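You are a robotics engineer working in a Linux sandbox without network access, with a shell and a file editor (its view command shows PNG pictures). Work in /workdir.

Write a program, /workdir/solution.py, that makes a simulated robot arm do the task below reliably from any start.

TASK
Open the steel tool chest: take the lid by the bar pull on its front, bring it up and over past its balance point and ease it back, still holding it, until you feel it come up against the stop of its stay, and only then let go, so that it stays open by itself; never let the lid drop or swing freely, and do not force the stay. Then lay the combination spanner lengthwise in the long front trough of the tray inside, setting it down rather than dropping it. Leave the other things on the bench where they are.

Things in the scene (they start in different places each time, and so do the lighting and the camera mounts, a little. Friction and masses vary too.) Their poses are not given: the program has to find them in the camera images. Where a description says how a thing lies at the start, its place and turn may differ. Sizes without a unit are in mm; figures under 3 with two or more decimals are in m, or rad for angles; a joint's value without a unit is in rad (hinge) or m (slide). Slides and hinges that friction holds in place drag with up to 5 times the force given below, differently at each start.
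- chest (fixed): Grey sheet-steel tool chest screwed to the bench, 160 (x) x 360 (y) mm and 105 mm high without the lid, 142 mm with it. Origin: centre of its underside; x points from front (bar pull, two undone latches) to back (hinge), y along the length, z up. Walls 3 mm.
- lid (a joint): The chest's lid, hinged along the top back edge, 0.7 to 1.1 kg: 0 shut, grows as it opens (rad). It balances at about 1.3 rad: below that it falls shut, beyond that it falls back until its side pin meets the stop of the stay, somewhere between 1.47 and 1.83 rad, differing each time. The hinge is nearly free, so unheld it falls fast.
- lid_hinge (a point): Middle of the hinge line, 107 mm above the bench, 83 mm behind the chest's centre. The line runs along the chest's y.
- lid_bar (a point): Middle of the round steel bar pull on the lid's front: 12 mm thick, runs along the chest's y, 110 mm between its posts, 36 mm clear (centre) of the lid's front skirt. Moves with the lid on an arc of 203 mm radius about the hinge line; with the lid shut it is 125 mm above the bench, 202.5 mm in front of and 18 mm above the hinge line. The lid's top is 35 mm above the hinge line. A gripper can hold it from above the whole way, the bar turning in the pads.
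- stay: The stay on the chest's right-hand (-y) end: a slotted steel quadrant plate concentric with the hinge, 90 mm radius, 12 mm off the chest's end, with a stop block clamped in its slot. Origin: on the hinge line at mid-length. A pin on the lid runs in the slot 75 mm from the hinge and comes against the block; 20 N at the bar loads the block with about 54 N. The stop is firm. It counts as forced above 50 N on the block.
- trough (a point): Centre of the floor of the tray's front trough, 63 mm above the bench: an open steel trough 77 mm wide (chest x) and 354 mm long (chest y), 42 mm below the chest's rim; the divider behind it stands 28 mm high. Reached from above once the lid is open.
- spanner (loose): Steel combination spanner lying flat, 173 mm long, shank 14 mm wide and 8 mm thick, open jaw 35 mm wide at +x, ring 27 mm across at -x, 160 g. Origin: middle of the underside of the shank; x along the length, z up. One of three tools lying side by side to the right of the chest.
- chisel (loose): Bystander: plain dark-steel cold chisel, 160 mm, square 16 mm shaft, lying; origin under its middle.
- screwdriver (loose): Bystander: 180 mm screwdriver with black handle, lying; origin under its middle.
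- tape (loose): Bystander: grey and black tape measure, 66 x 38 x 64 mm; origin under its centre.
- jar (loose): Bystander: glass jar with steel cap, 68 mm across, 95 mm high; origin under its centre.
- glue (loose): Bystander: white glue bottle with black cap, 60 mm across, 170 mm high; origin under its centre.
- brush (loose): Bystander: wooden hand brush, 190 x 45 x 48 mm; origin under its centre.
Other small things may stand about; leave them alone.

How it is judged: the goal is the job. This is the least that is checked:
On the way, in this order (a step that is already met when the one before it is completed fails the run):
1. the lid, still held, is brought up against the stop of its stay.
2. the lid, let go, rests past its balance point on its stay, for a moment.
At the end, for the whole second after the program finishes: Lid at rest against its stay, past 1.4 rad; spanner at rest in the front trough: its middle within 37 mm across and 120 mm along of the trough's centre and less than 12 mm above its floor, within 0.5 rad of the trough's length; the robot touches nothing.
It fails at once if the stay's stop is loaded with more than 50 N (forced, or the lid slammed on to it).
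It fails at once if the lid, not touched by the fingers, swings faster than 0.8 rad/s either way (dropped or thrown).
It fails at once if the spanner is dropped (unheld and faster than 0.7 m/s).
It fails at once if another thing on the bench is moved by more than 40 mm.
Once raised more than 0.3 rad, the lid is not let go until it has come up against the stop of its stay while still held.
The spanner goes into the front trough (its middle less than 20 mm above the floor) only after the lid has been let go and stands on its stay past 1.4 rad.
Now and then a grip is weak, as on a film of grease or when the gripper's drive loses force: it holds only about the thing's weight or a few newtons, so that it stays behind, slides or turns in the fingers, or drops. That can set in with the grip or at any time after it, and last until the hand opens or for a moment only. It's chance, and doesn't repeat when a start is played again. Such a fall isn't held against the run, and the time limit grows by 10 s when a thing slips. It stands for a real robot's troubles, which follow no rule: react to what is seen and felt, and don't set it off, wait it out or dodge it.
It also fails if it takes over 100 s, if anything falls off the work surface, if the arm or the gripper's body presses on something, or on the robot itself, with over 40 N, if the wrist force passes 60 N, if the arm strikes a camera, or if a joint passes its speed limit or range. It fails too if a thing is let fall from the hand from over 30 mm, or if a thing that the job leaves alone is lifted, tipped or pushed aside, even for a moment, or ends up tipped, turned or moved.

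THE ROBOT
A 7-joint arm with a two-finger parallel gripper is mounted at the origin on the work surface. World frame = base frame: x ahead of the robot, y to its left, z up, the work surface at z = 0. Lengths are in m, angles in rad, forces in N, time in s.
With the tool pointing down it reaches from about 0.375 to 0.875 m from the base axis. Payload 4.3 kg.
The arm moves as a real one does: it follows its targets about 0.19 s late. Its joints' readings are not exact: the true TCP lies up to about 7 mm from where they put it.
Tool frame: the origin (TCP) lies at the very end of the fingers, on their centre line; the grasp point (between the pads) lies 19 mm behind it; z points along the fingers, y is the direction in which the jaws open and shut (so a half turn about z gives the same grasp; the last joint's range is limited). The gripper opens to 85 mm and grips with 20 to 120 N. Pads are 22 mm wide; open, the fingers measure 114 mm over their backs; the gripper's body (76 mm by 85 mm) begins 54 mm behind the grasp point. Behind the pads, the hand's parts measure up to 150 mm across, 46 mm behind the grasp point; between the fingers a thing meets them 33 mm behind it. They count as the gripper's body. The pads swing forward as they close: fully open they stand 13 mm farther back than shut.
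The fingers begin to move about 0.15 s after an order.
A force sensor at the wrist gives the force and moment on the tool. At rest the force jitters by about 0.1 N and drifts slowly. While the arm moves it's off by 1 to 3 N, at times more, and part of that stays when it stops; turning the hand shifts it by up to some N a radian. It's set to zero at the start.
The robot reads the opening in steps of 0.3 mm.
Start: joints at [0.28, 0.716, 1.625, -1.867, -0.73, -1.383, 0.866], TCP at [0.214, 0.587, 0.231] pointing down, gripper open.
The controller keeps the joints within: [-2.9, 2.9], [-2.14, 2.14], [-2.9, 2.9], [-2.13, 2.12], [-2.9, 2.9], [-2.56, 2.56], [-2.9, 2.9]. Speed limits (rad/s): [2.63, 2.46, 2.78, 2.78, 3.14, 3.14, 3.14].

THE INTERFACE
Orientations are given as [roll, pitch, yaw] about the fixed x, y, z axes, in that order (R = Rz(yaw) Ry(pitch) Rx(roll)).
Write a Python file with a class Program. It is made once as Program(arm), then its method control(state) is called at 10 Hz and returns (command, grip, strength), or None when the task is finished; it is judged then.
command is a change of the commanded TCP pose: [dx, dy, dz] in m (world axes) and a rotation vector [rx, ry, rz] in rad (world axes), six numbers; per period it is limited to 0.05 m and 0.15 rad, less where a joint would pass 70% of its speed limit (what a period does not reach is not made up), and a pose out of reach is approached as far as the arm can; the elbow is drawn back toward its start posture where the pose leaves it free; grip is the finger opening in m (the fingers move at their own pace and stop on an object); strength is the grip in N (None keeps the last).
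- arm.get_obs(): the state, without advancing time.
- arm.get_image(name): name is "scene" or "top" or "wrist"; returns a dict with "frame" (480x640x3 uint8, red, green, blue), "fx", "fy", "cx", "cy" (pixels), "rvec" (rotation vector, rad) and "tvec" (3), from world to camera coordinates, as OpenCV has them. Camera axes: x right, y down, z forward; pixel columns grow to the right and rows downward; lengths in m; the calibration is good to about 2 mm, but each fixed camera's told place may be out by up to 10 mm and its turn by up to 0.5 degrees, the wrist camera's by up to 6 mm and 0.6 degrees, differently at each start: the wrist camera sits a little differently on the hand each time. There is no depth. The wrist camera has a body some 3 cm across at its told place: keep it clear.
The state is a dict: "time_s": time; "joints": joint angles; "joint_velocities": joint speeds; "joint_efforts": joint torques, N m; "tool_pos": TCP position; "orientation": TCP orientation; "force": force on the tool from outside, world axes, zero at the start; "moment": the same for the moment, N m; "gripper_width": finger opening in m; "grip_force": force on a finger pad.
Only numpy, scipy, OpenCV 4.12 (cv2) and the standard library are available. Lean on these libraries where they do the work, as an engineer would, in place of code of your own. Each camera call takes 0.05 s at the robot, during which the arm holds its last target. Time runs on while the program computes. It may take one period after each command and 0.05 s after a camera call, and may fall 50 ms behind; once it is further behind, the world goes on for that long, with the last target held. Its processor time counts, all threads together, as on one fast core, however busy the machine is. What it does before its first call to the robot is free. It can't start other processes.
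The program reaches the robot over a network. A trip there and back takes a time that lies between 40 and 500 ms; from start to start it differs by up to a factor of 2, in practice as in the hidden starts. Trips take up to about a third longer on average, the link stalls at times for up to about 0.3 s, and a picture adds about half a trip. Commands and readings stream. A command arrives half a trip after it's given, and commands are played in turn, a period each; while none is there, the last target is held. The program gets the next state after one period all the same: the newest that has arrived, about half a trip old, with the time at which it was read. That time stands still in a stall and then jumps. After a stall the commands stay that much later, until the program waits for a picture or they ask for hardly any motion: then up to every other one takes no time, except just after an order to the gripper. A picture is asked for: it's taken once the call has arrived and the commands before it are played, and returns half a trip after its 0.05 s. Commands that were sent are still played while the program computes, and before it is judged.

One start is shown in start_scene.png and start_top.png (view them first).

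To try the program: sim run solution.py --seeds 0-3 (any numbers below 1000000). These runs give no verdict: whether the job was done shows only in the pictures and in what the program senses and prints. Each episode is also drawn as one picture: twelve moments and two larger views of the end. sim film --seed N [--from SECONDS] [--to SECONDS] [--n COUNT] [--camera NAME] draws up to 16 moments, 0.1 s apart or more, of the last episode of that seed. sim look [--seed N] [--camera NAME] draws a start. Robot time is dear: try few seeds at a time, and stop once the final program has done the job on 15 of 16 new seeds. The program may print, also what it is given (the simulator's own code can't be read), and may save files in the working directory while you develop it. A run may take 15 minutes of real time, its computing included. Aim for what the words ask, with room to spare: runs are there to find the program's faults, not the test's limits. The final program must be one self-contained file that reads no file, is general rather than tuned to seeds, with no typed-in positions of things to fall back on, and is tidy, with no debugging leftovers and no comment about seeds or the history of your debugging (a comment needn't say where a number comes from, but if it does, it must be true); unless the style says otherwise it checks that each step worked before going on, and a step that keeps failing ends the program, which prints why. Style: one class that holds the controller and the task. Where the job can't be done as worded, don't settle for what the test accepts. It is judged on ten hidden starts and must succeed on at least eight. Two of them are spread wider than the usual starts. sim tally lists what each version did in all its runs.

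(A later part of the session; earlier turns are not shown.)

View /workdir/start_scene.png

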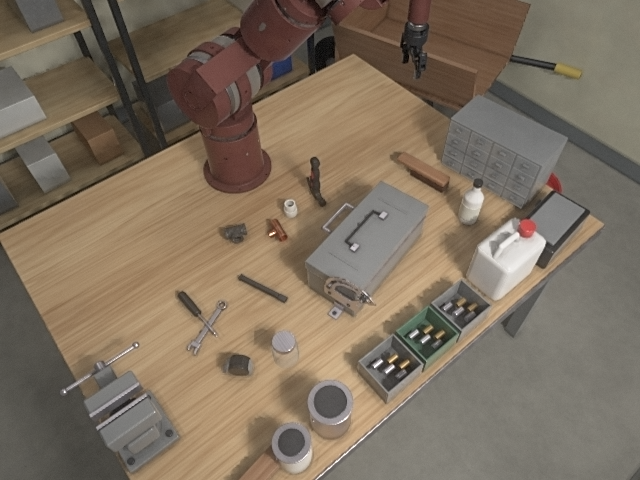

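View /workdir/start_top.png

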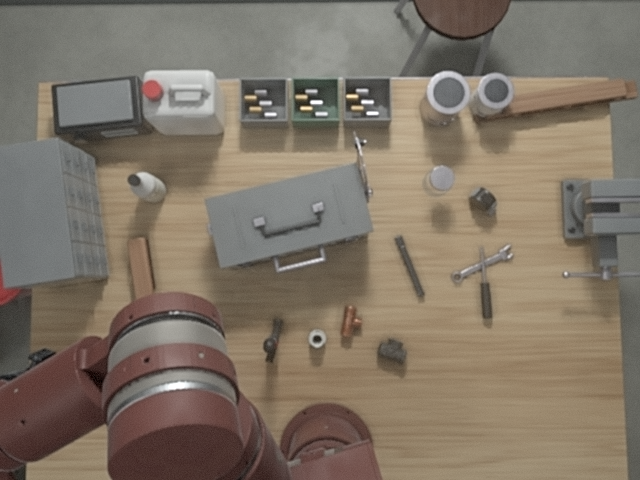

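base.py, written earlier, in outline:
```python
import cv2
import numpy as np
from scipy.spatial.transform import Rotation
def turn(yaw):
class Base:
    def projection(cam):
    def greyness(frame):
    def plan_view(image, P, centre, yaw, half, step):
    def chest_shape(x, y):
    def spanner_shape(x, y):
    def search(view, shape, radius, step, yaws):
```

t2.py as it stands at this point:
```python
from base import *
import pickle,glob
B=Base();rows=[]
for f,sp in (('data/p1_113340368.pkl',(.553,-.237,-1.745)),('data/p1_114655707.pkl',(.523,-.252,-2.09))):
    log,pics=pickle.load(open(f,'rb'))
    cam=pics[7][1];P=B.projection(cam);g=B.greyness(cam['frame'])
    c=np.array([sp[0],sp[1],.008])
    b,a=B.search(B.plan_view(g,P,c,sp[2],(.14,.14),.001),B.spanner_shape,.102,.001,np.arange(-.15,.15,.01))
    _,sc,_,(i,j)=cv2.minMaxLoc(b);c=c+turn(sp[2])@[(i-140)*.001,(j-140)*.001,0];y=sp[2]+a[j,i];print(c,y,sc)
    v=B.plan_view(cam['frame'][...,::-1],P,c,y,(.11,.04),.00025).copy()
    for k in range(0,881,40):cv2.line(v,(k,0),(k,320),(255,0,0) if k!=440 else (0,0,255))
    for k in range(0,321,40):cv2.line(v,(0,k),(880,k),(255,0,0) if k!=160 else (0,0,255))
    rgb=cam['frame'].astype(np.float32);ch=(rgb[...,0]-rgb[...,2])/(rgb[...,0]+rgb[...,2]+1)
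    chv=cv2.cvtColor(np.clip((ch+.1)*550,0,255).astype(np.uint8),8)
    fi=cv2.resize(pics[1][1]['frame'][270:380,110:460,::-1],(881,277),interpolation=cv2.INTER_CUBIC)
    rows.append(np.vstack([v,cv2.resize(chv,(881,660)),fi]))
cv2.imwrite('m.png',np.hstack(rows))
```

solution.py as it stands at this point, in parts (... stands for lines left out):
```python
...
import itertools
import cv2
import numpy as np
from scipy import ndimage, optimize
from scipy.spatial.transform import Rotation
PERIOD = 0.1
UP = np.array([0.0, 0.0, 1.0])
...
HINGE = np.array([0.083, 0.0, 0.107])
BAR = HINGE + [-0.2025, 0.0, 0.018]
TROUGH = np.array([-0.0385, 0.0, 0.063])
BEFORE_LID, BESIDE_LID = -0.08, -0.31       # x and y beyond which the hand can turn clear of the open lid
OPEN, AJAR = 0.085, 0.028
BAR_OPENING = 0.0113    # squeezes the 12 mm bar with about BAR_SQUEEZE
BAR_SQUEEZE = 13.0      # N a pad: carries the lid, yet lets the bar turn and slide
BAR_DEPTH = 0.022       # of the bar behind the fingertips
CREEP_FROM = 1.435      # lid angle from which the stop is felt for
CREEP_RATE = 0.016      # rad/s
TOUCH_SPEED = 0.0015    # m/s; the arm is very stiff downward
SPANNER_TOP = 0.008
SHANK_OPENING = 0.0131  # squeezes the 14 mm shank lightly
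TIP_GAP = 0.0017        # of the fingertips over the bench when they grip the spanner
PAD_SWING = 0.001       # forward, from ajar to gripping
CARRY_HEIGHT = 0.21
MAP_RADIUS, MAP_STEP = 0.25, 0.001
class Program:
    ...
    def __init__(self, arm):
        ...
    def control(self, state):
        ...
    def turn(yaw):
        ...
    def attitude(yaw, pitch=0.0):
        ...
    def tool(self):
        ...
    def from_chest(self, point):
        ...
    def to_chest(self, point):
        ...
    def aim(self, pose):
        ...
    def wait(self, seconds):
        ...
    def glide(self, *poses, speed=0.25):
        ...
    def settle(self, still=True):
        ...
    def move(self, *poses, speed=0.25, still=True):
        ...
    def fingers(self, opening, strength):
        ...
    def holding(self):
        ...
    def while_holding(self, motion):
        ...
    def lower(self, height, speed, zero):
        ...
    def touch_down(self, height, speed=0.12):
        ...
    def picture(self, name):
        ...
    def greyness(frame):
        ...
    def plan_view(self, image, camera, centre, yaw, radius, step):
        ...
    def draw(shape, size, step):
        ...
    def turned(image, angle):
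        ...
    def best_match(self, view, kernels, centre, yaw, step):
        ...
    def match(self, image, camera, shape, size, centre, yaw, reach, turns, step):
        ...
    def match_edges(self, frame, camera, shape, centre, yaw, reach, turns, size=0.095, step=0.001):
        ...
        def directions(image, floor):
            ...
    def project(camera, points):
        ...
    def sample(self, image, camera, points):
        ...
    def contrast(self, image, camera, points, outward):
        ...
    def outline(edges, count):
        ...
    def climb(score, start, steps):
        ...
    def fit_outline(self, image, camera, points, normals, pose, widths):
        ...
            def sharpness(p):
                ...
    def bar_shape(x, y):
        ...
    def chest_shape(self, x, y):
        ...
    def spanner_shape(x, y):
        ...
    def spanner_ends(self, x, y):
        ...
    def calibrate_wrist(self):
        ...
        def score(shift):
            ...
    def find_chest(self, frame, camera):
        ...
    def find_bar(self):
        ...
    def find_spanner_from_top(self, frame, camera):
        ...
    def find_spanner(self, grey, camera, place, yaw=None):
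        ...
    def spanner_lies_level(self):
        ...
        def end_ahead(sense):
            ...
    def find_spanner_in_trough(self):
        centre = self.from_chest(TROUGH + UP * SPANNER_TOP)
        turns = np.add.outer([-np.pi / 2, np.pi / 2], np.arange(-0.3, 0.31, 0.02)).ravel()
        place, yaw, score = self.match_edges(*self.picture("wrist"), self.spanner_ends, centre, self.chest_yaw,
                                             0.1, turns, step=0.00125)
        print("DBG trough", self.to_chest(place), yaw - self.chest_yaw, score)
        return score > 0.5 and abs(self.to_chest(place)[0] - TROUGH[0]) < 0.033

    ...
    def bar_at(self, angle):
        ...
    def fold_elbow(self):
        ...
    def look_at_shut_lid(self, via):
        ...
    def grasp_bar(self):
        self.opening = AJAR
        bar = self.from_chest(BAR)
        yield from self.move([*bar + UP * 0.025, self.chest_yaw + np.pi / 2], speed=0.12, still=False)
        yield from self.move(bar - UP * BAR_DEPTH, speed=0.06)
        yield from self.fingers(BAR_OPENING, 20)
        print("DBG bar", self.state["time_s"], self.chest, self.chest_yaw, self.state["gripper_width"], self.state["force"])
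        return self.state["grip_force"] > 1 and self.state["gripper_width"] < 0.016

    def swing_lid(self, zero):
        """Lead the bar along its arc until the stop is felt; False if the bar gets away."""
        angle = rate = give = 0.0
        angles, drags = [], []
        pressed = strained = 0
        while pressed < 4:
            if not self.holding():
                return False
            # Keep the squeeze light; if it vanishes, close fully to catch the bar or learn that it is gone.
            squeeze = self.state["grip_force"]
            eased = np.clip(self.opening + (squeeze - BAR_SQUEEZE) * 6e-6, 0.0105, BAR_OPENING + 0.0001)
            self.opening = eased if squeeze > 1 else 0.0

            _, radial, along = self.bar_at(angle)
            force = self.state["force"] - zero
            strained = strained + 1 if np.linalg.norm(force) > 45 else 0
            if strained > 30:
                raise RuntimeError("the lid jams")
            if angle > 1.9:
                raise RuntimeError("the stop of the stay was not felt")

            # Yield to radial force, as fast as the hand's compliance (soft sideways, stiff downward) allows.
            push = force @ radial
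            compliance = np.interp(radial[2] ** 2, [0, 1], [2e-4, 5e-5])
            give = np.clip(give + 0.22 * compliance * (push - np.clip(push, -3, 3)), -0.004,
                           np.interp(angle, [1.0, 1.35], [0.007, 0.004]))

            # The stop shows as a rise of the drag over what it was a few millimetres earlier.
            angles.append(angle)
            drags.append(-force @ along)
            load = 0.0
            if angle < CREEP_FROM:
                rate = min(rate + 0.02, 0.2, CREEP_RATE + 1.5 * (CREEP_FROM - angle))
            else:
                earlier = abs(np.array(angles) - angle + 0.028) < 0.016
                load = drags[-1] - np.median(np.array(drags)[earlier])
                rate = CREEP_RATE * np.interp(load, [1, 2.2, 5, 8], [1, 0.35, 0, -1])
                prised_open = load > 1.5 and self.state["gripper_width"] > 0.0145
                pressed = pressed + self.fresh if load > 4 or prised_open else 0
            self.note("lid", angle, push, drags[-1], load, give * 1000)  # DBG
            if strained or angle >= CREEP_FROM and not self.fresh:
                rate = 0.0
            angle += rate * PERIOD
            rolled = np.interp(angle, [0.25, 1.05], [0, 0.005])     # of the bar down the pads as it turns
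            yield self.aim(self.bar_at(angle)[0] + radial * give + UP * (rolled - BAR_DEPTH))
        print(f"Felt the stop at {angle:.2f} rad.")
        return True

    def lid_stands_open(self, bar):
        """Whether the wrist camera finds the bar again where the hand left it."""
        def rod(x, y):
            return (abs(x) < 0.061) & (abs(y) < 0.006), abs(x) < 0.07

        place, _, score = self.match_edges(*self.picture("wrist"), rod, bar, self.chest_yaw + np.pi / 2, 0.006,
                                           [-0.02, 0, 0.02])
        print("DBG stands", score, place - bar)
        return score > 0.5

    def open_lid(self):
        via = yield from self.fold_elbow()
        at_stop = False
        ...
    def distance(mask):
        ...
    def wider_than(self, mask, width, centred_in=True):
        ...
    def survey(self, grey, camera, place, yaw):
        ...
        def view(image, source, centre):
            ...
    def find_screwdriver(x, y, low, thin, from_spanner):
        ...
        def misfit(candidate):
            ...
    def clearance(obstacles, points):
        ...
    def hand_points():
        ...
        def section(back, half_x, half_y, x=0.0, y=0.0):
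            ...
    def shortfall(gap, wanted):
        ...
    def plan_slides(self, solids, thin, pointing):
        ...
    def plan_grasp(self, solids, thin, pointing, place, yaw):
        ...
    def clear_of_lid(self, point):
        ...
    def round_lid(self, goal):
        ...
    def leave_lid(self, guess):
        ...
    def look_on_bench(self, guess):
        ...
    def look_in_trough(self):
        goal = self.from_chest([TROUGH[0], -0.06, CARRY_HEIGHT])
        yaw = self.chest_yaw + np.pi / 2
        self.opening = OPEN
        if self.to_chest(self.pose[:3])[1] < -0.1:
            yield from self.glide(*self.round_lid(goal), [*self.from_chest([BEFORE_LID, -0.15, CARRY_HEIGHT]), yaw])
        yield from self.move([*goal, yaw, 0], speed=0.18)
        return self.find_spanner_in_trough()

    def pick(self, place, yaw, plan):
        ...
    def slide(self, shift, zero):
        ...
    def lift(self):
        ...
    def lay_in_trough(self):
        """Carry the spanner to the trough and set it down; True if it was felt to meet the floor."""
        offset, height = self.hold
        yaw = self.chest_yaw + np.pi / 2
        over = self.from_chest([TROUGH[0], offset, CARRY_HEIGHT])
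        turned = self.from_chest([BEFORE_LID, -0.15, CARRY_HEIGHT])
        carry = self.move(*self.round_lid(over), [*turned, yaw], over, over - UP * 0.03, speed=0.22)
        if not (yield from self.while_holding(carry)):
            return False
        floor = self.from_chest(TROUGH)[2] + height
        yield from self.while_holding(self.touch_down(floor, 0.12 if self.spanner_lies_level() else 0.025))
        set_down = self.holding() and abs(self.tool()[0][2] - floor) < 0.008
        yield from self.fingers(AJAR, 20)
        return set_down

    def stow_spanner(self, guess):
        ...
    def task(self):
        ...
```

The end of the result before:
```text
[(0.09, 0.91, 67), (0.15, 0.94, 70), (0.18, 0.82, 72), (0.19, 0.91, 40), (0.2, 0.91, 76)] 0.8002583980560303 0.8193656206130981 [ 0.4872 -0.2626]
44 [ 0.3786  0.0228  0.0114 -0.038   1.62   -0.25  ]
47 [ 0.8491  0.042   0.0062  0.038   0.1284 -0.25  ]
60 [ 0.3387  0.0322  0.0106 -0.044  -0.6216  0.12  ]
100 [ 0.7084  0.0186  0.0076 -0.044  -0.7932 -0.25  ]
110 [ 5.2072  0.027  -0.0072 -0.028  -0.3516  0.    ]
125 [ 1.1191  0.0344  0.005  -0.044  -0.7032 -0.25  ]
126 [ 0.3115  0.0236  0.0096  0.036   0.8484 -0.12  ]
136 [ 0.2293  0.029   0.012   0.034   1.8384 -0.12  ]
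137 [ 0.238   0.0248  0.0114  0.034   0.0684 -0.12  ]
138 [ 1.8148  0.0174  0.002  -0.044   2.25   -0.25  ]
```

```bash
cd /workdir; python3 - <<'E'
s=open('solution.py').read()
def rep(a,b):
    global s
    assert s.count(a)==1,(s.count(a),a); s=s.replace(a,b)
rep('''        yield from self.fingers(BAR_OPENING, 20)
''','''        for opening in np.linspace(0.017, 0.012, 5):     # gently: the bar cannot give way sideways
            self.opening = opening
            yield from self.wait(PERIOD)
        yield from self.fingers(BAR_OPENING, 20)
''')
rep('''print(f"Felt the stop at {angle:.2f} rad.")''','''print(f"Felt the stop at {angle:.2f} rad, with {load:.1f} N at the bar.")''')
open('with_dbg.py','w').write(s)
s=''.join(l for l in s.splitlines(True) if 'DBG' not in l)
rep('''        place, _, score = self.match_edges(*self.picture("wrist"), rod, bar, self.chest_yaw + np.pi / 2, 0.006,
                                           [-0.02, 0, 0.02])
        return score > 0.5''','''        yaw = self.chest_yaw + np.pi / 2
        return self.match_edges(*self.picture("wrist"), rod, bar, yaw, 0.006, [-0.02, 0, 0.02])[2] > 0.5''')
rep('''        place, yaw, score = self.match_edges(*self.picture("wrist"), self.spanner_ends, centre, self.chest_yaw,
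                                             0.1,''','''        place, _, score = self.match_edges(*self.picture("wrist"), self.spanner_ends, centre, self.chest_yaw,
                                           0.1,''')
open('solution.py','w').write(s)
E
cat solution.py | head -420; awk 'length>120{print FILENAME": "FNR}' solution.py
```

```bash
cd /workdir; sleep 1; tail -n +421 solution.py
```

```text
"""Open the tool chest as far as its stay, then lay the spanner in the front trough."""
import itertools

import cv2
import numpy as np
from scipy import ndimage, optimize
from scipy.spatial.transform import Rotation

PERIOD = 0.1
UP = np.array([0.0, 0.0, 1.0])

# Points in the chest's frame.
HINGE = np.array([0.083, 0.0, 0.107])
BAR = HINGE + [-0.2025, 0.0, 0.018]
TROUGH = np.array([-0.0385, 0.0, 0.063])
BEFORE_LID, BESIDE_LID = -0.08, -0.31       # x and y beyond which the hand can turn clear of the open lid

OPEN, AJAR = 0.085, 0.028
BAR_OPENING = 0.0113    # squeezes the 12 mm bar with about BAR_SQUEEZE
BAR_SQUEEZE = 13.0      # N a pad: carries the lid, yet lets the bar turn and slide
BAR_DEPTH = 0.022       # of the bar behind the fingertips
CREEP_FROM = 1.435      # lid angle from which the stop is felt for
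CREEP_RATE = 0.016      # rad/s
TOUCH_SPEED = 0.0015    # m/s; the arm is very stiff downward
SPANNER_TOP = 0.008
SHANK_OPENING = 0.0131  # squeezes the 14 mm shank lightly
TIP_GAP = 0.0017        # of the fingertips over the bench when they grip the spanner
PAD_SWING = 0.001       # forward, from ajar to gripping
CARRY_HEIGHT = 0.21
MAP_RADIUS, MAP_STEP = 0.25, 0.001


class Program:
    """The task is a generator that yields one command a period. A pose is (x, y, z, yaw, pitch)."""

    def __init__(self, arm):
        cv2.setNumThreads(1)
        self.arm = arm
        self.state = arm.get_obs()
        self.fresh = True
        self.opening, self.strength = OPEN, 20.0
        self.chest, self.chest_yaw = None, None
        self.hold = None                # the TCP's place on the held spanner: along the hand's x, and up
        self.overview = None            # the top camera's picture of the bench
        self.overview_error = None      # where it shows things, less where the wrist camera does
        self.camera_shift = np.zeros(3)
        self.pose = np.r_[self.state["tool_pos"], self.state["orientation"][2], 0.0]
        self.target = self.tool()
        self.steps = self.task()

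    def control(self, state):
        self.fresh = state["time_s"] > self.state["time_s"]
        self.state = state
        try:
            return next(self.steps), self.opening, self.strength
        except StopIteration:
            print("Done.")
        except RuntimeError as error:
            print(f"Giving up: {error}")
        return None

    # ---- geometry
    @staticmethod
    def turn(yaw):
        return Rotation.from_euler("z", yaw).as_matrix()

    @staticmethod
    def attitude(yaw, pitch=0.0):
        return Rotation.from_euler("xyz", [np.pi, pitch, yaw])

    def tool(self):
        return np.array(self.state["tool_pos"]), Rotation.from_euler("xyz", self.state["orientation"])

    def from_chest(self, point):
        return self.chest + np.asarray(point) @ self.turn(self.chest_yaw).T

    def to_chest(self, point):
        return (point - self.chest) @ self.turn(self.chest_yaw)

    # ---- motion
    def aim(self, pose):
        """The command that takes the target to pose = (x, y, z, yaw, pitch); a short pose keeps the rest."""
        self.pose = np.r_[pose, self.pose[len(pose):]]
        pos, rot = self.target
        self.target = self.pose[:3], self.attitude(*self.pose[3:])
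        return np.r_[self.target[0] - pos, (self.target[1] * rot.inv()).as_rotvec()]

    def wait(self, seconds):
        for _ in range(round(seconds / PERIOD)):
            yield np.zeros(6)

    def glide(self, *poses, speed=0.25):
        """Follow a smoothed path through the poses."""
        path = [self.pose]
        for pose in poses:
            goal = np.r_[pose, path[-1][len(pose):]]
            change = goal - path[-1]
            seconds = max(np.linalg.norm(change[:3]) / speed, abs(change[3]) / 1.1, abs(change[4]) / 0.3, PERIOD)
            path.extend(np.linspace(path[-1], goal, int(np.ceil(seconds / PERIOD)) + 1)[1:])
        padded = np.pad(path, ((2, 3), (0, 0)), mode="edge")
        for i in range(len(padded) - 3):
            yield self.aim(padded[i:i + 4].mean(axis=0))

    def settle(self, still=True):
        """Wait until the arm is at its target, making up what the controller cut short."""
        for _ in range(4):
            start = self.state["time_s"]
            while self.state["time_s"] < start + 1.1:
                before = self.tool()[0]
                yield np.zeros(6)
                pos, rot = self.tool()
                error = np.r_[self.target[0] - pos, (self.target[1] * rot.inv()).as_rotvec()]
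                there = np.linalg.norm(error[:3]) < 0.003 and np.linalg.norm(error[3:]) < 0.01
                if there and (not still or self.fresh and np.linalg.norm(pos - before) < 0.0004):
                    return
            count = 3 + int(max(np.linalg.norm(error[:3]) / 0.008, np.linalg.norm(error[3:]) / 0.05))
            for _ in range(count):
                yield error / count
        raise RuntimeError("the arm does not reach its target")

    def move(self, *poses, speed=0.25, still=True):
        yield from self.glide(*poses, speed=speed)
        yield from self.settle(still)

    def fingers(self, opening, strength):
        """Order the fingers and wait until they stand still."""
        self.opening, self.strength = opening, strength
        yield from self.wait(0.5)
        widths = []
        while len(widths) < 3 or np.ptp(widths[-3:]) > 0.0005 and len(widths) < 20:
            yield np.zeros(6)
            if self.fresh:
                widths.append(self.state["gripper_width"])

    def holding(self):
        return self.state["gripper_width"] > 0.006

    def while_holding(self, motion):
        """Run the motion; stop it and return False if the fingers come up empty."""
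        for command in motion:
            yield command
            if not self.holding():
                return False
        return True

    def lower(self, height, speed, zero):
        """Lower the hand to the height, easing in; stop and return False if it meets something."""
        while (gap := self.pose[2] - height) > 1e-4:
            if np.linalg.norm(self.state["force"] - zero) > 10:
                yield self.aim(self.tool()[0] + UP * 0.003)
                return False
            # With the elbow fully bent the whole arm has to swing, and it follows less well.
            pace = min(speed, 0.05) if self.state["joints"][3] < -2.08 else speed
            yield self.aim(self.pose[:3] - UP * min(gap, 0.0005 + 0.33 * gap, pace * PERIOD) * self.fresh)
        yield from self.settle(still=False)
        return True

    def touch_down(self, height, speed=0.12):
        """Lower the hand until it feels the surface that it should meet at about this height."""
        zero = self.state["force"]
        for margin in (0.03, 0.004):
            if not (yield from self.lower(height + margin, speed, zero)):
                return False
        readings = [self.state["force"][2]]
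        while self.state["force"][2] < min(np.median(readings[-10:]) + 3, zero[2] + 6):
            if self.pose[2] < height - 0.012:
                return False
            readings.append(self.state["force"][2])
            yield self.aim(self.pose[:3] - UP * TOUCH_SPEED * PERIOD * self.fresh)
        return True

    # ---- vision
    def picture(self, name):
        """A camera's frame and its 3 x 4 projection matrix."""
        cam = self.arm.get_image(name)
        lens = np.array([[cam["fx"], 0, cam["cx"]], [0, cam["fy"], cam["cy"]], [0, 0, 1]])
        rot = Rotation.from_rotvec(np.ravel(cam["rvec"]))
        shift = (rot * self.tool()[1]).apply(self.camera_shift) if name == "wrist" else 0
        return cam["frame"], lens @ np.c_[rot.as_matrix(), np.ravel(cam["tvec"]) + shift]

    @staticmethod
    def greyness(frame):
        """0 on the wooden bench, in light or shade, up to 1 on steel and grey paint."""
        red, _, blue = cv2.split(frame.astype(np.float32))
        warmth = (red - blue) / (red + blue + 1)
        return np.clip(1 - warmth / np.median(warmth[warmth > 0.1]), 0, 1)

    def plan_view(self, image, camera, centre, yaw, radius, step):
        """The image as it falls on the level plane through centre: columns along yaw, step metres a pixel."""
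        n = round(radius / step)
        axes = self.turn(yaw)[:, :2] * step
        plane = np.r_[np.c_[axes, centre - axes @ [n, n]], [[0, 0, 1]]]
        return cv2.warpPerspective(image, camera @ plane, (2 * n + 1,) * 2,
                                   flags=cv2.INTER_LINEAR | cv2.WARP_INVERSE_MAP)

    @staticmethod
    def draw(shape, size, step):
        """A shape's body, and the zone in which it is compared, as pictures reaching size from its origin."""
        n = round(size / step)
        fine = np.arange(-3 * n - 1, 3 * n + 2) * step / 3
        return [cv2.resize(np.float32(mask), (2 * n + 1,) * 2, interpolation=cv2.INTER_AREA)
                for mask in shape(*np.meshgrid(fine, fine))]

    @staticmethod
    def turned(image, angle):
        middle = (len(image) // 2,) * 2
        return cv2.warpAffine(image, cv2.getRotationMatrix2D(middle, -np.degrees(angle), 1), image.shape)

    def best_match(self, view, kernels, centre, yaw, step):
        """Place, yaw and score of the best fit to a plan view among kernels, given by their turn."""
        found = []
        for angle, kernel in kernels.items():
            response = cv2.matchTemplate(view, kernel, cv2.TM_CCORR)
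            _, score, _, pixel = cv2.minMaxLoc(response)
            found.append((score, angle, pixel))
        score, angle, pixel = max(found)
        offset = (np.array(pixel) - len(response) // 2) * step
        return centre + self.turn(yaw)[:, :2] @ offset, yaw + angle, score

    def match(self, image, camera, shape, size, centre, yaw, reach, turns, step):
        """Find a flat shape within reach of centre by its contrast with what surrounds it."""
        view = self.plan_view(image, camera, centre, yaw, reach + size, step)
        body, zone = self.draw(shape, size, step)
        kernel = body / body.sum() - (zone - body) / (zone - body).sum()
        return self.best_match(view, {angle: self.turned(kernel, angle) for angle in turns}, centre, yaw, step)

    def match_edges(self, frame, camera, shape, centre, yaw, reach, turns, size=0.095, step=0.001):
        """Find steel against steel: the score is the share of the shape's outline that edges run along."""
        def directions(image, floor):
            gx, gy = (ndimage.gaussian_filter(image, 0.9, order=order) for order in ((0, 1), (1, 0)))
            return np.dstack([gx * gx - gy * gy, 2 * gx * gy]) / (gx * gx + gy * gy + floor ** 2)[..., None]

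        level = np.log(np.float32(frame.mean(axis=2)) + 10)
        view = directions(self.plan_view(level, camera, centre, yaw, reach + size, step), 0.01)
        body, zone = self.draw(shape, size, step)
        kernels = {}
        for angle in turns:
            kernel = directions(self.turned(body, angle), 0.3) * self.turned(zone, angle)[..., None]
            kernels[angle] = kernel / np.linalg.norm(kernel, axis=2).sum()
        return self.best_match(view, kernels, centre, yaw, step)

    @staticmethod
    def project(camera, points):
        u, v, w = np.moveaxis(points @ camera[:, :3].T + camera[:, 3], -1, 0)
        return u / w, v / w

    def sample(self, image, camera, points):
        return ndimage.map_coordinates(image, self.project(camera, points)[::-1], order=1, cval=np.nan)

    def contrast(self, image, camera, points, outward):
        """Mean step in the image across the outline through the points."""
        step = self.sample(image, camera, points - outward) - self.sample(image, camera, points + outward)
        return np.nan_to_num(step).mean(axis=-1)

    @staticmethod
    def outline(edges, count):
        """Points and outward normals along edges given as (start, end, normal)."""
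        start, end, normal = np.moveaxis(np.array(edges, float), 1, 0)
        return np.linspace(start, end, count).reshape(-1, 3), np.tile(normal, (count, 1))

    @staticmethod
    def climb(score, start, steps):
        simplex = np.vstack([start, start + np.diag(steps)])
        result = optimize.minimize(lambda p: -score(p), start, method="Nelder-Mead",
                                   options={"initial_simplex": simplex, "maxfev": 200})
        return result.x, -result.fun

    def fit_outline(self, image, camera, points, normals, pose, widths):
        """Refine an outline's (x, y, z, yaw), looking across its edges over each of the widths in turn."""
        for width in widths:
            def sharpness(p):
                turn = self.turn(p[3]).T
                return self.contrast(image, camera, p[:3] + points @ turn, normals @ turn * width)
            pose, _ = self.climb(sharpness, pose, [0.002, 0.002, 0.002, 0.02])
        return pose

    @staticmethod
    def bar_shape(x, y):
        body = (abs(x) < 0.006) & (abs(y) < 0.061) | (abs(abs(y) - 0.055) < 0.005) & (x > 0) & (x < 0.025)
        return body, (x > -0.02) & (x < 0.025) & (abs(y) < 0.075)

    def chest_shape(self, x, y):
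        bar, round_bar = self.bar_shape(x - BAR[0], y)
        return bar | (abs(x) < 0.083) & (abs(y) < 0.183), round_bar | (abs(x) < 0.11) & (abs(y) < 0.21)

    @staticmethod
    def spanner_shape(x, y):
        ring = abs(np.hypot(x + 0.073, y) - 0.011) < 0.0027
        shank = (abs(x) < 0.06) & (abs(y) < 0.007)
        head = (abs(x - 0.06) < 0.006) & (abs(y) < 0.013)
        prongs = (x > 0.064) & (x < 0.083 + 0.2 * y) & (abs(abs(y - 0.15 * (x - 0.074)) - 0.012) < 0.0037)
        return ring | shank | head | prongs, (abs(x) < 0.098) & (abs(y) < 0.024)

    def spanner_ends(self, x, y):
        return self.spanner_shape(x, y)[0], abs(x) > 0.05

    def calibrate_wrist(self):
        """Find the error in the wrist camera's told place from where it sees the open fingertips."""
        frame, camera = self.picture("wrist")
        dark = -np.log(cv2.GaussianBlur(np.float32(frame[..., 0]), (0, 0), 1) + 60)
        edges = []
        for side in (-1, 1):
            y = side * self.state["gripper_width"] / 2
            edges += [((0.011, y + side * 0.001, -0.013), (0.011, y + side * 0.006, -0.013), (1, 0, 0)),
                      ((0.009, y, -0.013), (-0.005, y, -0.013), (0, -side, 0))]
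        pos, rot = self.tool()
        points, normals = (rot.apply(part) for part in self.outline(edges, 8))

        def score(shift):
            return self.contrast(dark, camera, pos + points + shift[..., None, :], normals * 0.0006)

        grid = rot.apply(list(itertools.product(np.linspace(-0.008, 0.008, 17), repeat=3)))
        shift, quality = self.climb(score, grid[np.argmax(score(grid))], [0.0007] * 3)
        if quality > 0.2:
            self.camera_shift = rot.inv().apply(shift)

    def find_chest(self, frame, camera):
        top, self.chest_yaw, score = self.match(self.greyness(frame), camera, self.chest_shape, 0.24,
                                                np.array([0.6, 0, 0.142]), 0, 0.45, np.arange(-1, 1, 0.04), 0.005)
        self.chest = top * [1, 1, 0]
        return score > 0.4

    def find_bar(self):
        """Refine the chest's pose, height included, from the shut lid's and the bar's outlines."""
        frame, camera = self.picture("wrist")
        grey = cv2.GaussianBlur(self.greyness(frame), (0, 0), 1)
        bar, yaw, score = self.match(grey, camera, self.bar_shape, 0.08, self.from_chest(BAR), self.chest_yaw,
                                     0.035, np.arange(-0.1, 0.1, 0.01), 0.001)
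        edges = [((0.006 * s, -0.045, 0), (0.006 * s, 0.045, 0), (s, 0, 0)) for s in (-1, 1)]
        edges += [((0.009, y + 0.005 * s, 0), (0.024, y + 0.005 * s, 0), (0, s, 0))
                  for s in (-1, 1) for y in (-0.055, 0.055)]
        edges += [((0.036, -0.03, 0.017), (0.036, 0.045, 0.017), (-1, 0, 0)),
                  ((0.2025, -0.03, 0.017), (0.2025, 0.14, 0.017), (1, 0, 0))] * 2
        points, normals = self.outline(edges, 20)
        fit = self.fit_outline(grey, camera, points, normals, np.r_[bar, yaw], [0.004, 0.0015])
        if score < 0.4 or np.linalg.norm(fit[:3] - bar) > 0.015:
            return False
        self.chest, self.chest_yaw = fit[:3] - self.turn(fit[3]) @ BAR, fit[3]
        return True

    def find_spanner_from_top(self, frame, camera):
        """Rough place of the spanner: the best thin, bright, grey match right of the chest."""
        grey = self.greyness(frame)
        blue = frame[..., 2].copy()
        bright = np.clip(3.0 * blue / (cv2.medianBlur(blue, 21) + 1.0) - 1.8, 0, 1)
        wide = ndimage.grey_dilation(ndimage.grey_opening(cv2.blur(grey, (5, 5)), 11), 7) > 0.45
        centre = self.from_chest([-0.17, -0.53, SPANNER_TOP])
        steel = np.float32(grey * bright * ~wide)
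        candidates = []
        for _ in range(3):
            place, yaw, score = self.match(steel, camera, self.spanner_shape, 0.102, centre, self.chest_yaw, 0.43,
                                           np.radians(np.arange(0, 360, 5)), 0.003)
            ends = self.match_edges(frame, camera, self.spanner_ends, place, yaw, 0.008,
                                    np.add.outer([0, np.pi], [-0.04, 0, 0.04]).ravel(), step=0.002)[2]
            candidates.append((score + ends, tuple(place)))
            cv2.circle(steel, np.int32(self.project(camera, place)), 25, 0, -1)
        score, place = max(candidates)
        return np.array(place) if score > 0.45 else None

    def find_spanner(self, grey, camera, place, yaw=None):
        """Place and yaw of the spanner's top face in a wrist picture; None if it isn't on the bench there."""
        if yaw is None:
            place, yaw, _ = self.match(grey, camera, self.spanner_shape, 0.102, place, 0, 0.18,
                                       np.radians(np.arange(0, 360, 4)), 0.002)
        place, yaw, score = self.match(grey, camera, self.spanner_shape, 0.102, place, yaw, 0.015,
                                       np.arange(-0.08, 0.081, 0.01), 0.001)
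        if score < 0.5:
            return None
        edges = [((-0.055, 0.0065 * s, 0), (0.05, 0.0065 * s, 0), (0, s, 0)) for s in (-1, 1)]
        edges += [((0.0523, 0.009 * s, 0), (0.0523, 0.012 * s, 0), (-1, 0, 0)) for s in (-1, 1)]
        edges += [((0.0663, -0.006, 0), (0.0663, 0.005, 0), (1, 0, 0))]
        points, normals = self.outline(edges, 12)
        rays = Rotation.from_euler("z", np.arange(0, 360, 15), degrees=True).apply([1, 0, 0])
        points = np.r_[points, rays * 0.013 - [0.073, 0, 0], rays * 0.0085 - [0.073, 0, 0]]
        normals = np.r_[normals, rays, -rays]
        fit = self.fit_outline(grey, camera, points, normals, np.r_[place, yaw], [0.002, 0.001])
        return (fit[:3], fit[3]) if np.linalg.norm(fit[:3] - place) < 0.015 else (place, yaw)

    def spanner_lies_level(self):
        """Whether the held spanner's end is seen where it should be, ahead of the fingers."""
        def end_ahead(sense):
            return lambda x, y: (self.spanner_shape(sense * x, sense * y)[0], x > max(offset + 0.015, 0.045))

        offset, height = self.hold
        frame, camera = self.picture("wrist")
        yaw = self.pose[3]
        place = self.tool()[0] - self.turn(yaw)[:, 0] * offset + UP * (SPANNER_TOP - height)
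        score = max(self.match_edges(frame, camera, end_ahead(sense), place, yaw, 0.007, [0])[2] for sense in (1, -1))
        return score > 0.4

    def find_spanner_in_trough(self):
        centre = self.from_chest(TROUGH + UP * SPANNER_TOP)
        turns = np.add.outer([-np.pi / 2, np.pi / 2], np.arange(-0.3, 0.31, 0.02)).ravel()
        place, _, score = self.match_edges(*self.picture("wrist"), self.spanner_ends, centre, self.chest_yaw,
                                           0.1, turns, step=0.00125)
        return score > 0.5 and abs(self.to_chest(place)[0] - TROUGH[0]) < 0.033

    # ---- the lid
    def bar_at(self, angle):
        """The bar's place with the lid at this angle, and its radial and opening directions."""
        arm = Rotation.from_euler("y", angle).apply(BAR - HINGE)
        radial = arm / np.linalg.norm(arm)
        turn = self.turn(self.chest_yaw)
        return self.from_chest(HINGE + arm), turn @ radial, turn @ np.cross([0, 1, 0], radial)

    def fold_elbow(self):
        """Draw the hand straight in, which swings the elbow to the side from which the arm reaches close by."""
        x, y, z = self.pose[:3]
        near = np.array([x, y, 0]) * 0.44 / np.hypot(x, y) + UP * z
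        yield from self.glide(near, speed=0.09)
        return self.turn(-0.4) @ near + UP * 0.03

    def look_at_shut_lid(self, via):
        self.opening = OPEN
        yield from self.move(via, [*self.from_chest(BAR + [0.01, -0.02, 0.115]), self.chest_yaw + np.pi / 2])
        return self.find_bar()

    def grasp_bar(self):
        self.opening = AJAR
        bar = self.from_chest(BAR)
solution.py: 558
```

```text
        yield from self.move([*bar + UP * 0.025, self.chest_yaw + np.pi / 2], speed=0.12, still=False)
        yield from self.move(bar - UP * BAR_DEPTH, speed=0.06)
        for opening in np.linspace(0.017, 0.012, 5):     # gently: the bar cannot give way sideways
            self.opening = opening
            yield from self.wait(PERIOD)
        yield from self.fingers(BAR_OPENING, 20)
        return self.state["grip_force"] > 1 and self.state["gripper_width"] < 0.016

    def swing_lid(self, zero):
        """Lead the bar along its arc until the stop is felt; False if the bar gets away."""
        angle = rate = give = 0.0
        angles, drags = [], []
        pressed = strained = 0
        while pressed < 4:
            if not self.holding():
                return False
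            # Keep the squeeze light; if it vanishes, close fully to catch the bar or learn that it is gone.
            squeeze = self.state["grip_force"]
            eased = np.clip(self.opening + (squeeze - BAR_SQUEEZE) * 6e-6, 0.0105, BAR_OPENING + 0.0001)
            self.opening = eased if squeeze > 1 else 0.0

            _, radial, along = self.bar_at(angle)
            force = self.state["force"] - zero
            strained = strained + 1 if np.linalg.norm(force) > 45 else 0
            if strained > 30:
                raise RuntimeError("the lid jams")
            if angle > 1.9:
                raise RuntimeError("the stop of the stay was not felt")

            # Yield to radial force, as fast as the hand's compliance (soft sideways, stiff downward) allows.
            push = force @ radial
            compliance = np.interp(radial[2] ** 2, [0, 1], [2e-4, 5e-5])
            give = np.clip(give + 0.22 * compliance * (push - np.clip(push, -3, 3)), -0.004,
                           np.interp(angle, [1.0, 1.35], [0.007, 0.004]))

            # The stop shows as a rise of the drag over what it was a few millimetres earlier.
            angles.append(angle)
            drags.append(-force @ along)
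            load = 0.0
            if angle < CREEP_FROM:
                rate = min(rate + 0.02, 0.2, CREEP_RATE + 1.5 * (CREEP_FROM - angle))
            else:
                earlier = abs(np.array(angles) - angle + 0.028) < 0.016
                load = drags[-1] - np.median(np.array(drags)[earlier])
                rate = CREEP_RATE * np.interp(load, [1, 2.2, 5, 8], [1, 0.35, 0, -1])
                prised_open = load > 1.5 and self.state["gripper_width"] > 0.0145
                pressed = pressed + self.fresh if load > 4 or prised_open else 0
            if strained or angle >= CREEP_FROM and not self.fresh:
                rate = 0.0
            angle += rate * PERIOD
            rolled = np.interp(angle, [0.25, 1.05], [0, 0.005])     # of the bar down the pads as it turns
            yield self.aim(self.bar_at(angle)[0] + radial * give + UP * (rolled - BAR_DEPTH))
        print(f"Felt the stop at {angle:.2f} rad, with {load:.1f} N at the bar.")
        return True

    def lid_stands_open(self, bar):
        """Whether the wrist camera finds the bar again where the hand left it."""
        def rod(x, y):
            return (abs(x) < 0.061) & (abs(y) < 0.006), abs(x) < 0.07

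        yaw = self.chest_yaw + np.pi / 2
        return self.match_edges(*self.picture("wrist"), rod, bar, yaw, 0.006, [-0.02, 0, 0.02])[2] > 0.5

    def open_lid(self):
        via = yield from self.fold_elbow()
        at_stop = False
        for _ in range(4):
            if not (yield from self.look_at_shut_lid(via)):
                if at_stop:
                    return
                via = self.pose
                continue
            zero = self.state["force"]
            at_stop = (yield from self.grasp_bar()) and (yield from self.swing_lid(zero))
            bar = self.pose[:3] + UP * (BAR_DEPTH - 0.005)
            yield from self.fingers(AJAR, 20)
            yield from self.move(bar + UP * 0.04, speed=0.12)
            if at_stop and self.lid_stands_open(bar):
                return
            print("The lid is not seen standing open; looking for it again.")
            via = self.from_chest([BAR[0], 0, max(self.pose[2], 0.2)])
        raise RuntimeError("the lid's bar could not be found, gripped and led to the stop")

    # ---- planning the spanner's grasp
    @staticmethod
    def distance(mask):
        return np.minimum(cv2.distanceTransform(np.uint8(~mask), cv2.DIST_L2, 5) * MAP_STEP, 1)

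    def wider_than(self, mask, width, centred_in=True):
        return self.distance((self.distance(~mask) > width / 2) & centred_in) <= width / 2

    def survey(self, grey, camera, place, yaw):
        """Map what surrounds the spanner, in the spanner's frame.

        Returns the solid and the thin obstacles, each a list of (height, signed distance map), and the
        direction in which the screwdriver points if its shaft reaches the spanner, else None.
        """
        def view(image, source, centre):
            return self.plan_view(np.float32(image), source, centre, yaw, MAP_RADIUS, MAP_STEP)

        ticks = np.linspace(-MAP_RADIUS, MAP_RADIUS, 2 * round(MAP_RADIUS / MAP_STEP) + 1)
        x, y = np.meshgrid(ticks, ticks)
        chest_x, chest_y, _ = np.moveaxis(self.to_chest(place + np.dstack([x, y, 0 * x]) @ self.turn(yaw).T), -1, 0)
        from_spanner = self.distance(self.spanner_shape(x, y)[0])

        # From the top camera: a thing as wide as the tape or the jar is taken to be as high as they are.
        frame, top = self.overview
        red = frame[..., 0].copy()
        things = ndimage.binary_closing((self.greyness(frame) > 0.4) | (red < 0.55 * cv2.medianBlur(red, 51)))
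        flat, middling, tall = (view(things, top, place + self.overview_error + UP * z) > 0.5 for z in (0, 0.05, 0.087))
        loose = ((abs(chest_x) > 0.14) | (chest_y < -0.225)) & (from_spanner > 0.014)

        # From the wrist camera, where the fingers don't hide the bench: the tools lying close by.
        unhidden = np.zeros(grey.shape)
        unhidden[:270] = unhidden[:360, 195:365] = 1
        seen = view(unhidden, camera, place) > 0.99
        steel = seen & (view(grey, camera, place + UP * 0.003) > 0.33) & (from_spanner > 0.0035)
        low = steel | flat & ~seen & (from_spanner > 0.009)
        thick = self.wider_than(low & (self.distance(flat) < 0.009), 0.009)
        thin = self.wider_than(steel & (self.distance(self.wider_than(steel, 0.009)) > 0.004), 0.002)
        pointing, shaft = self.find_screwdriver(x, y, low, thin, from_spanner)

        solids = [(0.025, self.distance(thick) < 0.004),
                  (0.066, self.wider_than(middling, 0.028, loose)),
                  (0.097, self.distance(self.wider_than(tall, 0.055, loose)) < 0.003),
                  (0.107, (abs(chest_x) < 0.088) & (abs(chest_y) < 0.183)),                 # the chest
                  (0.2, (abs(chest_x - HINGE[0]) < 0.092) & (abs(chest_y + 0.19) < 0.016)),  # the stay
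                  (0.29, (abs(chest_x - 0.115) < 0.055) & (abs(chest_y) < 0.185))]          # the open lid
        fields = [(height, self.distance(mask) - self.distance(~mask))
                  for height, mask in solids + [(0.016, thin | shaft)]]
        return fields[:-1], fields[-1:], pointing

    @staticmethod
    def find_screwdriver(x, y, low, thin, from_spanner):
        """If something long and thin reaches the spanner: where that screwdriver points, and its whole shaft."""
        labels, _ = ndimage.label(thin)
        nothing = np.zeros_like(thin)
        piece = max((labels == i for i in np.unique(labels[thin & (from_spanner < 0.007)])), key=np.sum, default=nothing)
        if piece.sum() < 60:
            return None, nothing
        dx, dy, x0, y0 = cv2.fitLine(np.float32(np.c_[x[piece], y[piece]]), cv2.DIST_L2, 0, 0.01, 0.01).ravel()
        ahead, aside = (x - x0) * dx + (y - y0) * dy, abs((y - y0) * dx - (x - x0) * dy)
        band = (aside < 0.016) & (from_spanner > 0.0035)
        along, across, covered = ahead[band], aside[band], low[band]

        def misfit(candidate):
            sense, tip = candidate
            half_width = np.interp(tip - sense * along, [0, 0.087, 0.089, 0.18], [0.003, 0.003, 0.008, 0.008], 0, 0)
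            return np.sum((across < half_width) != covered)

        sense, tip = min(itertools.product((1, -1), np.arange(0, 0.09, 0.002)), key=misfit)
        shaft = (aside < 0.003) & (abs(tip - 0.042 - sense * ahead) < 0.046)
        return sense * np.array([dx, dy, 0]), shaft

    @staticmethod
    def clearance(obstacles, points):
        """Least distance of each set of points (spanner's frame, z above the bench) from the obstacles."""
        pixels = [(points[..., axis] + MAP_RADIUS) / MAP_STEP for axis in (1, 0)]
        gaps = [np.maximum(ndimage.map_coordinates(field, pixels, order=0, mode="nearest"), points[..., 2] - height)
                for height, field in obstacles]
        return np.min(gaps, axis=(0, -1))

    @staticmethod
    def hand_points():
        """Points on the fingertips and on the rest of the hand, jaws ajar, in the tool's frame."""
        def section(back, half_x, half_y, x=0.0, y=0.0):
            return [(x + i * half_x, y + j * half_y, -back) for i in (-1, 0, 1) for j in (-1, -0.6, 0.6, 1)]

        tips = section(0, 0.011, AJAR / 2 + 0.008) + section(0.02, 0.011, AJAR / 2 + 0.015)
        links = section(0.045, 0.018, AJAR / 2 + 0.032) + section(0.065, 0.014, 0.059) + section(0.085, 0.014, 0.07)
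        housing = section(0.073, 0.038, 0.025) + section(0.073, 0.026, 0.043)
        camera = section(0.125, 0.018, 0.018, 0.067, 0.016)
        wrist = section(0.2, 0.04, 0.04) + section(0.3, 0.09, 0.09)
        return np.array(tips), np.array(links + housing + camera + wrist)

    @staticmethod
    def shortfall(gap, wanted):
        return np.maximum(1 - gap / wanted, 0) ** 2

    def plan_slides(self, solids, thin, pointing):
        """The best few (cost, shift) that draw the spanner out from under the screwdriver's shaft."""
        if pointing is None:
            return [(0.0, np.zeros(3))]
        x, y = np.meshgrid(np.arange(-0.088, 0.088, 0.003), np.arange(-0.018, 0.0181, 0.003))
        shape = self.spanner_shape(x, y)[0]
        spanner = np.c_[x[shape], y[shape], 0 * x[shape]]
        slides = []
        for veer in np.linspace(-1.5, 1.5, 13):
            shifts = np.arange(0.004, 0.13, 0.003)[:, None] * (self.turn(veer) @ pointing)
            way = spanner + shifts[:, None]
            free = np.flatnonzero(self.clearance(thin, way) > 0.007)
            if free.size:
                gap = self.clearance(solids, way[:free[0] + 1]).min()
                shift = shifts[free[0]]
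                slides.append((self.shortfall(gap, 0.005) + np.linalg.norm(shift) * (1 + 5 * abs(veer)), shift))
        slides = sorted((slide for slide in slides if slide[0] < 5), key=lambda slide: slide[0])
        if not slides:
            raise RuntimeError("the spanner cannot be drawn out from under the screwdriver")
        return slides[:5]

    def plan_grasp(self, solids, thin, pointing, place, yaw):
        """Choose where along the shank to grip, the hand's yaw and pitch, and how to slide the spanner free."""
        slides = self.plan_slides(solids, thin, pointing)
        stages = np.linspace(0, 1, 6)[:, None, None]
        tips, body = self.hand_points()
        offsets = np.arange(-0.044, 0.0381, 0.002)
        grips = offsets[:, None, None, None] * np.array([1, 0, 0])
        bearing = np.arctan2(place[1], place[0])
        options = []
        for half_turns, pitch, (cost, shift) in itertools.product(range(-4, 3), (0, -0.12, 0.12, -0.25, 0.25), slides):
            hand_yaw = yaw + half_turns * np.pi
            if not -1.6 < hand_yaw - bearing < 2.6:     # the last joint's range
                continue
            wrist = place + self.attitude(hand_yaw, pitch).apply([0, 0, -0.37])
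            if pitch and not 0.43 < np.hypot(*wrist[:2]) < 0.82:
                continue
            rot = self.attitude(half_turns * np.pi, pitch)
            way = grips + (stages if shift.any() else stages[:1]) * shift
            tip_gap = self.clearance(solids + thin, rot.apply(tips) + way).min(axis=1)
            body_gap = self.clearance(solids, rot.apply(body) + way).min(axis=1)
            costs = (cost + self.shortfall(tip_gap, 0.008) + 2 * self.shortfall(body_gap, 0.012)
                     + 80 * offsets ** 2 + abs(pitch) + 0.02 * abs(hand_yaw - self.chest_yaw - 0.8))
            i = np.argmin(costs)
            options.append((costs[i], tip_gap[i], body_gap[i], offsets[i], hand_yaw, pitch, shift))
        _, tip_gap, body_gap, offset, hand_yaw, pitch, shift = min(options, key=lambda option: option[0])
        if min(tip_gap, body_gap) < -0.004:
            raise RuntimeError("there is no room for the hand at the spanner")
        return offset, hand_yaw, pitch, self.turn(yaw) @ shift

    # ---- the spanner
    def clear_of_lid(self, point):
        """A place over or near the point, at carrying height, where the hand can turn clear of the open lid."""
        x, y, _ = self.to_chest(point)
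        return self.from_chest([x, y if x < BEFORE_LID else min(y, BESIDE_LID), CARRY_HEIGHT])

    def round_lid(self, goal):
        """Way points that lead round the open lid's end to the goal."""
        ends = self.to_chest(np.array([self.pose[:3], goal]))
        if ends[:, 0].max() < BEFORE_LID or ends[:, 1].max() < -0.2:
            return []
        return [self.from_chest([min(*ends[:, 0], BEFORE_LID), ends[:, 1].min(), CARRY_HEIGHT])]

    def leave_lid(self, guess):
        """Come down beside the lid while far out: folding the elbow with the hand high swings it the wrong way."""
        x = self.to_chest(self.pose[:3])[0]
        far = self.clear_of_lid(guess)
        far = self.to_chest(far * max(1, 0.6 / np.hypot(*far[:2])))
        yield from self.glide([*self.from_chest([x, BESIDE_LID, self.pose[2]]), self.chest_yaw + 0.5],
                              [*self.from_chest([far[0], min(far[1], BESIDE_LID), CARRY_HEIGHT]), self.chest_yaw],
                              speed=0.3)

    def look_on_bench(self, guess):
        """Find the spanner near the guess. Returns its place and yaw and the plan for grasping it, or None."""
        goal = self.clear_of_lid(guess - self.turn(self.chest_yaw)[:, 0] * 0.02)
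        self.opening = OPEN
        yield from self.move(*self.round_lid(goal), [*goal, self.chest_yaw, 0], speed=0.12)
        frame, camera = self.picture("wrist")
        grey = self.greyness(frame)
        found = self.find_spanner(grey, camera, np.r_[guess[:2], SPANNER_TOP])
        if found is None:
            return None
        if self.overview_error is None:
            error = guess - found[0]
            self.overview_error = error * (np.linalg.norm(error) < 0.04)
        return *found, self.plan_grasp(*self.survey(grey, camera, *found), *found)

    def look_in_trough(self):
        goal = self.from_chest([TROUGH[0], -0.06, CARRY_HEIGHT])
        yaw = self.chest_yaw + np.pi / 2
        self.opening = OPEN
        if self.to_chest(self.pose[:3])[1] < -0.1:
            yield from self.glide(*self.round_lid(goal), [*self.from_chest([BEFORE_LID, -0.15, CARRY_HEIGHT]), yaw])
        yield from self.move([*goal, yaw, 0], speed=0.18)
        return self.find_spanner_in_trough()

    def pick(self, place, yaw, plan):
        """Look again from close by, grip the spanner and lift it; False if it is not then level in the hand."""
        offset, hand_yaw, pitch, slide = plan
        over = (place + self.turn(yaw)[:, 0] * offset)[:2]
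        self.opening = 0.06
        yield from self.move([*self.pose[:3], hand_yaw], over, [*over, 0.135], speed=0.15)
        frame, camera = self.picture("wrist")
        place, new_yaw = self.find_spanner(self.greyness(frame), camera, place, yaw) or (place, yaw)
        grip = place + self.turn(new_yaw)[:, 0] * offset
        self.opening = AJAR
        yield from self.move([*grip[:2], 0.13, hand_yaw + new_yaw - yaw, pitch], still=False)

        corner = 0.011 * abs(np.sin(pitch))     # a pitched pad stands on its corner
        if (yield from self.touch_down(grip[2] - SPANNER_TOP + corner - PAD_SWING)):
            bench = self.tool()[0][2] - corner + PAD_SWING
            # Overshoot and come back, so that the joints' play is taken up as it was at the touch.
            low = self.pose[:3] + UP * (TIP_GAP + PAD_SWING - 0.25 * corner)
            yield from self.glide(low + UP * 0.005)
            yield from self.move(low)
            zero = self.state["force"]
            yield from self.fingers(SHANK_OPENING, 20)
            self.hold = offset * np.cos(hand_yaw - yaw), self.tool()[0][2] - bench
            if slide.any():
                yield from self.slide(slide, zero)
            if (yield from self.while_holding(self.lift())):
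                if self.spanner_lies_level():
                    return True
                print("The spanner has turned in the fingers; putting it back.")
                yield from self.while_holding(self.touch_down(low[2], speed=0.06))
        yield from self.fingers(AJAR, 20)
        return False

    def slide(self, shift, zero):
        """Draw the held spanner along the bench, so low that it lifts nothing that lies over it."""
        height = self.tool()[0][2] + 0.0005
        length = np.linalg.norm(shift)
        done = 0.0
        while done < length:
            step = 0.0006 if done < 0.007 else 0.002    # slowly while the joints take up their play
            done += step
            press = max((self.state["force"] - zero)[2] - 4, 0)
            rise = 0.2 * (height - self.tool()[0][2]) + 1e-5 * press
            yield self.aim(self.pose[:3] + shift * step / length + UP * rise * self.fresh)
        yield from self.wait(0.2)

    def lift(self):
        """Grip firmly only once the spanner is just off the bench: until then it can give way in the pads."""
        self.opening = 0
        yield from self.glide(self.pose[:3] + UP * 0.005, speed=0.04)
        self.strength = 45
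        yield from self.wait(0.3)
        yield from self.move([*self.pose[:2], CARRY_HEIGHT], speed=0.18)

    def lay_in_trough(self):
        """Carry the spanner to the trough and set it down; True if it was felt to meet the floor."""
        offset, height = self.hold
        yaw = self.chest_yaw + np.pi / 2
        over = self.from_chest([TROUGH[0], offset, CARRY_HEIGHT])
        turned = self.from_chest([BEFORE_LID, -0.15, CARRY_HEIGHT])
        carry = self.move(*self.round_lid(over), [*turned, yaw], over, over - UP * 0.03, speed=0.22)
        if not (yield from self.while_holding(carry)):
            return False
        floor = self.from_chest(TROUGH)[2] + height
        yield from self.while_holding(self.touch_down(floor, 0.12 if self.spanner_lies_level() else 0.025))
        set_down = self.holding() and abs(self.tool()[0][2] - floor) < 0.008
        yield from self.fingers(AJAR, 20)
        return set_down

    def stow_spanner(self, guess):
        yield from self.leave_lid(guess)
        for _ in range(4):
            found = yield from self.look_on_bench(guess)
            if found is None and (guess := self.find_spanner_from_top(*self.picture("top"))) is not None:
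                found = yield from self.look_on_bench(guess)
            if found is None:
                raise RuntimeError("the spanner is to be seen neither on the bench nor in the trough")
            picked = yield from self.pick(*found)
            set_down = picked and (yield from self.lay_in_trough())
            guess = self.tool()[0]
            yield from self.glide([*self.pose[:2], CARRY_HEIGHT], speed=0.15)
            if picked and self.to_chest(guess)[1] > -0.19 and (yield from self.look_in_trough()):
                print("The spanner lies in the trough." if set_down else "The spanner slipped, but into the trough.")
                return
            if set_down:
                raise RuntimeError("the spanner was set down in the trough but is not seen lying there")
            print("The spanner got away; looking for it again.")
        raise RuntimeError("the spanner keeps getting away")

    def task(self):
        self.overview = self.picture("top")
        self.calibrate_wrist()
        if not self.find_chest(*self.overview):
            raise RuntimeError("the chest is not to be seen")
        guess = self.find_spanner_from_top(*self.overview)
        if guess is None:
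            raise RuntimeError("the spanner is not to be seen")
        yield from self.open_lid()
        yield from self.stow_spanner(guess)
```

```bash
cd /workdir; python3 - <<'E'
s=open('solution.py').read()
a='''        piece = max((labels == i for i in np.unique(labels[thin & (from_spanner < 0.007)])), key=np.sum, default=nothing)
'''
assert a in s
s=s.replace(a,'''        reaching = np.unique(labels[thin & (from_spanner < 0.007)])
        piece = max((labels == i for i in reaching), key=np.sum, default=nothing)
''').replace("find_spanner_in_trough","spanner_lies_in_trough")
open('solution.py','w').write(s)
from base import *; import pickle
p=pickle.load(open('data/p1_113340368.pkl','rb'))[1]
X=cv2.triangulatePoints(Base.projection(p[3][1]),Base.projection(p[2][1]),np.array([[150.],[279]]),np.array([[310.],[159]]));print('hammer top',X[:3,0]/X[3])
E
for s in 79 138 83; do sim run solution.py --seeds $s; done; sim tally | tail -2
```

```text
hammer top [0.27453205 0.13057154 0.16964032]
seed 79: ran (57.38 s, 0.83 s of it while the program computed)
  peaks (forces smoothed over 0.04 s; joint_speed as a share of its limit): {'wrist_N': 29.45, 'joint_speed': 0.66}
  printed:
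    Felt the stop at 1.52 rad, with 10.2 N at the bar.
    The spanner lies in the trough.
    Done.
seed 79 drawn, picture: /workdir/pics/film_22_79.png
1 run
seed 138: ran (82.09 s, 0.87 s of it while the program computed)
  peaks (forces smoothed over 0.04 s; joint_speed as a share of its limit): {'wrist_N': 29.75, 'joint_speed': 0.48}
  printed:
    Felt the stop at 1.79 rad, with 9.4 N at the bar.
    The spanner lies in the trough.
    Done.
seed 138 drawn, picture: /workdir/pics/film_23_138.png
1 run
seed 83: stopped at 100.01 s: out of time (100.01 s, 1.15 s of it while the program computed)
  peaks (forces smoothed over 0.04 s; joint_speed as a share of its limit): {'wrist_N': 25.08, 'joint_speed': 0.47}
  printed:
    Felt the stop at 1.60 rad, with 8.6 N at the bar.
    The spanner has turned in the fingers; putting it back.
    The spanner got away; looking for it again.
    The spanner has turned in the fingers; putting it back.
    The spanner got away; looking for it again.
seed 83 drawn, picture: /workdir/pics/film_24_83.png
1 run
version 19, inject.py: 1 runs, on seeds 11; peak wrist force 38 N, highest fall 24 mm, largest shift of a thing to be left alone 0 mm
version 20, solution.py as it stands: 3 runs, on seeds 79,83,138; peak wrist force 30 N, highest fall 0 mm, largest shift of a thing to be left alone 0 mm
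```

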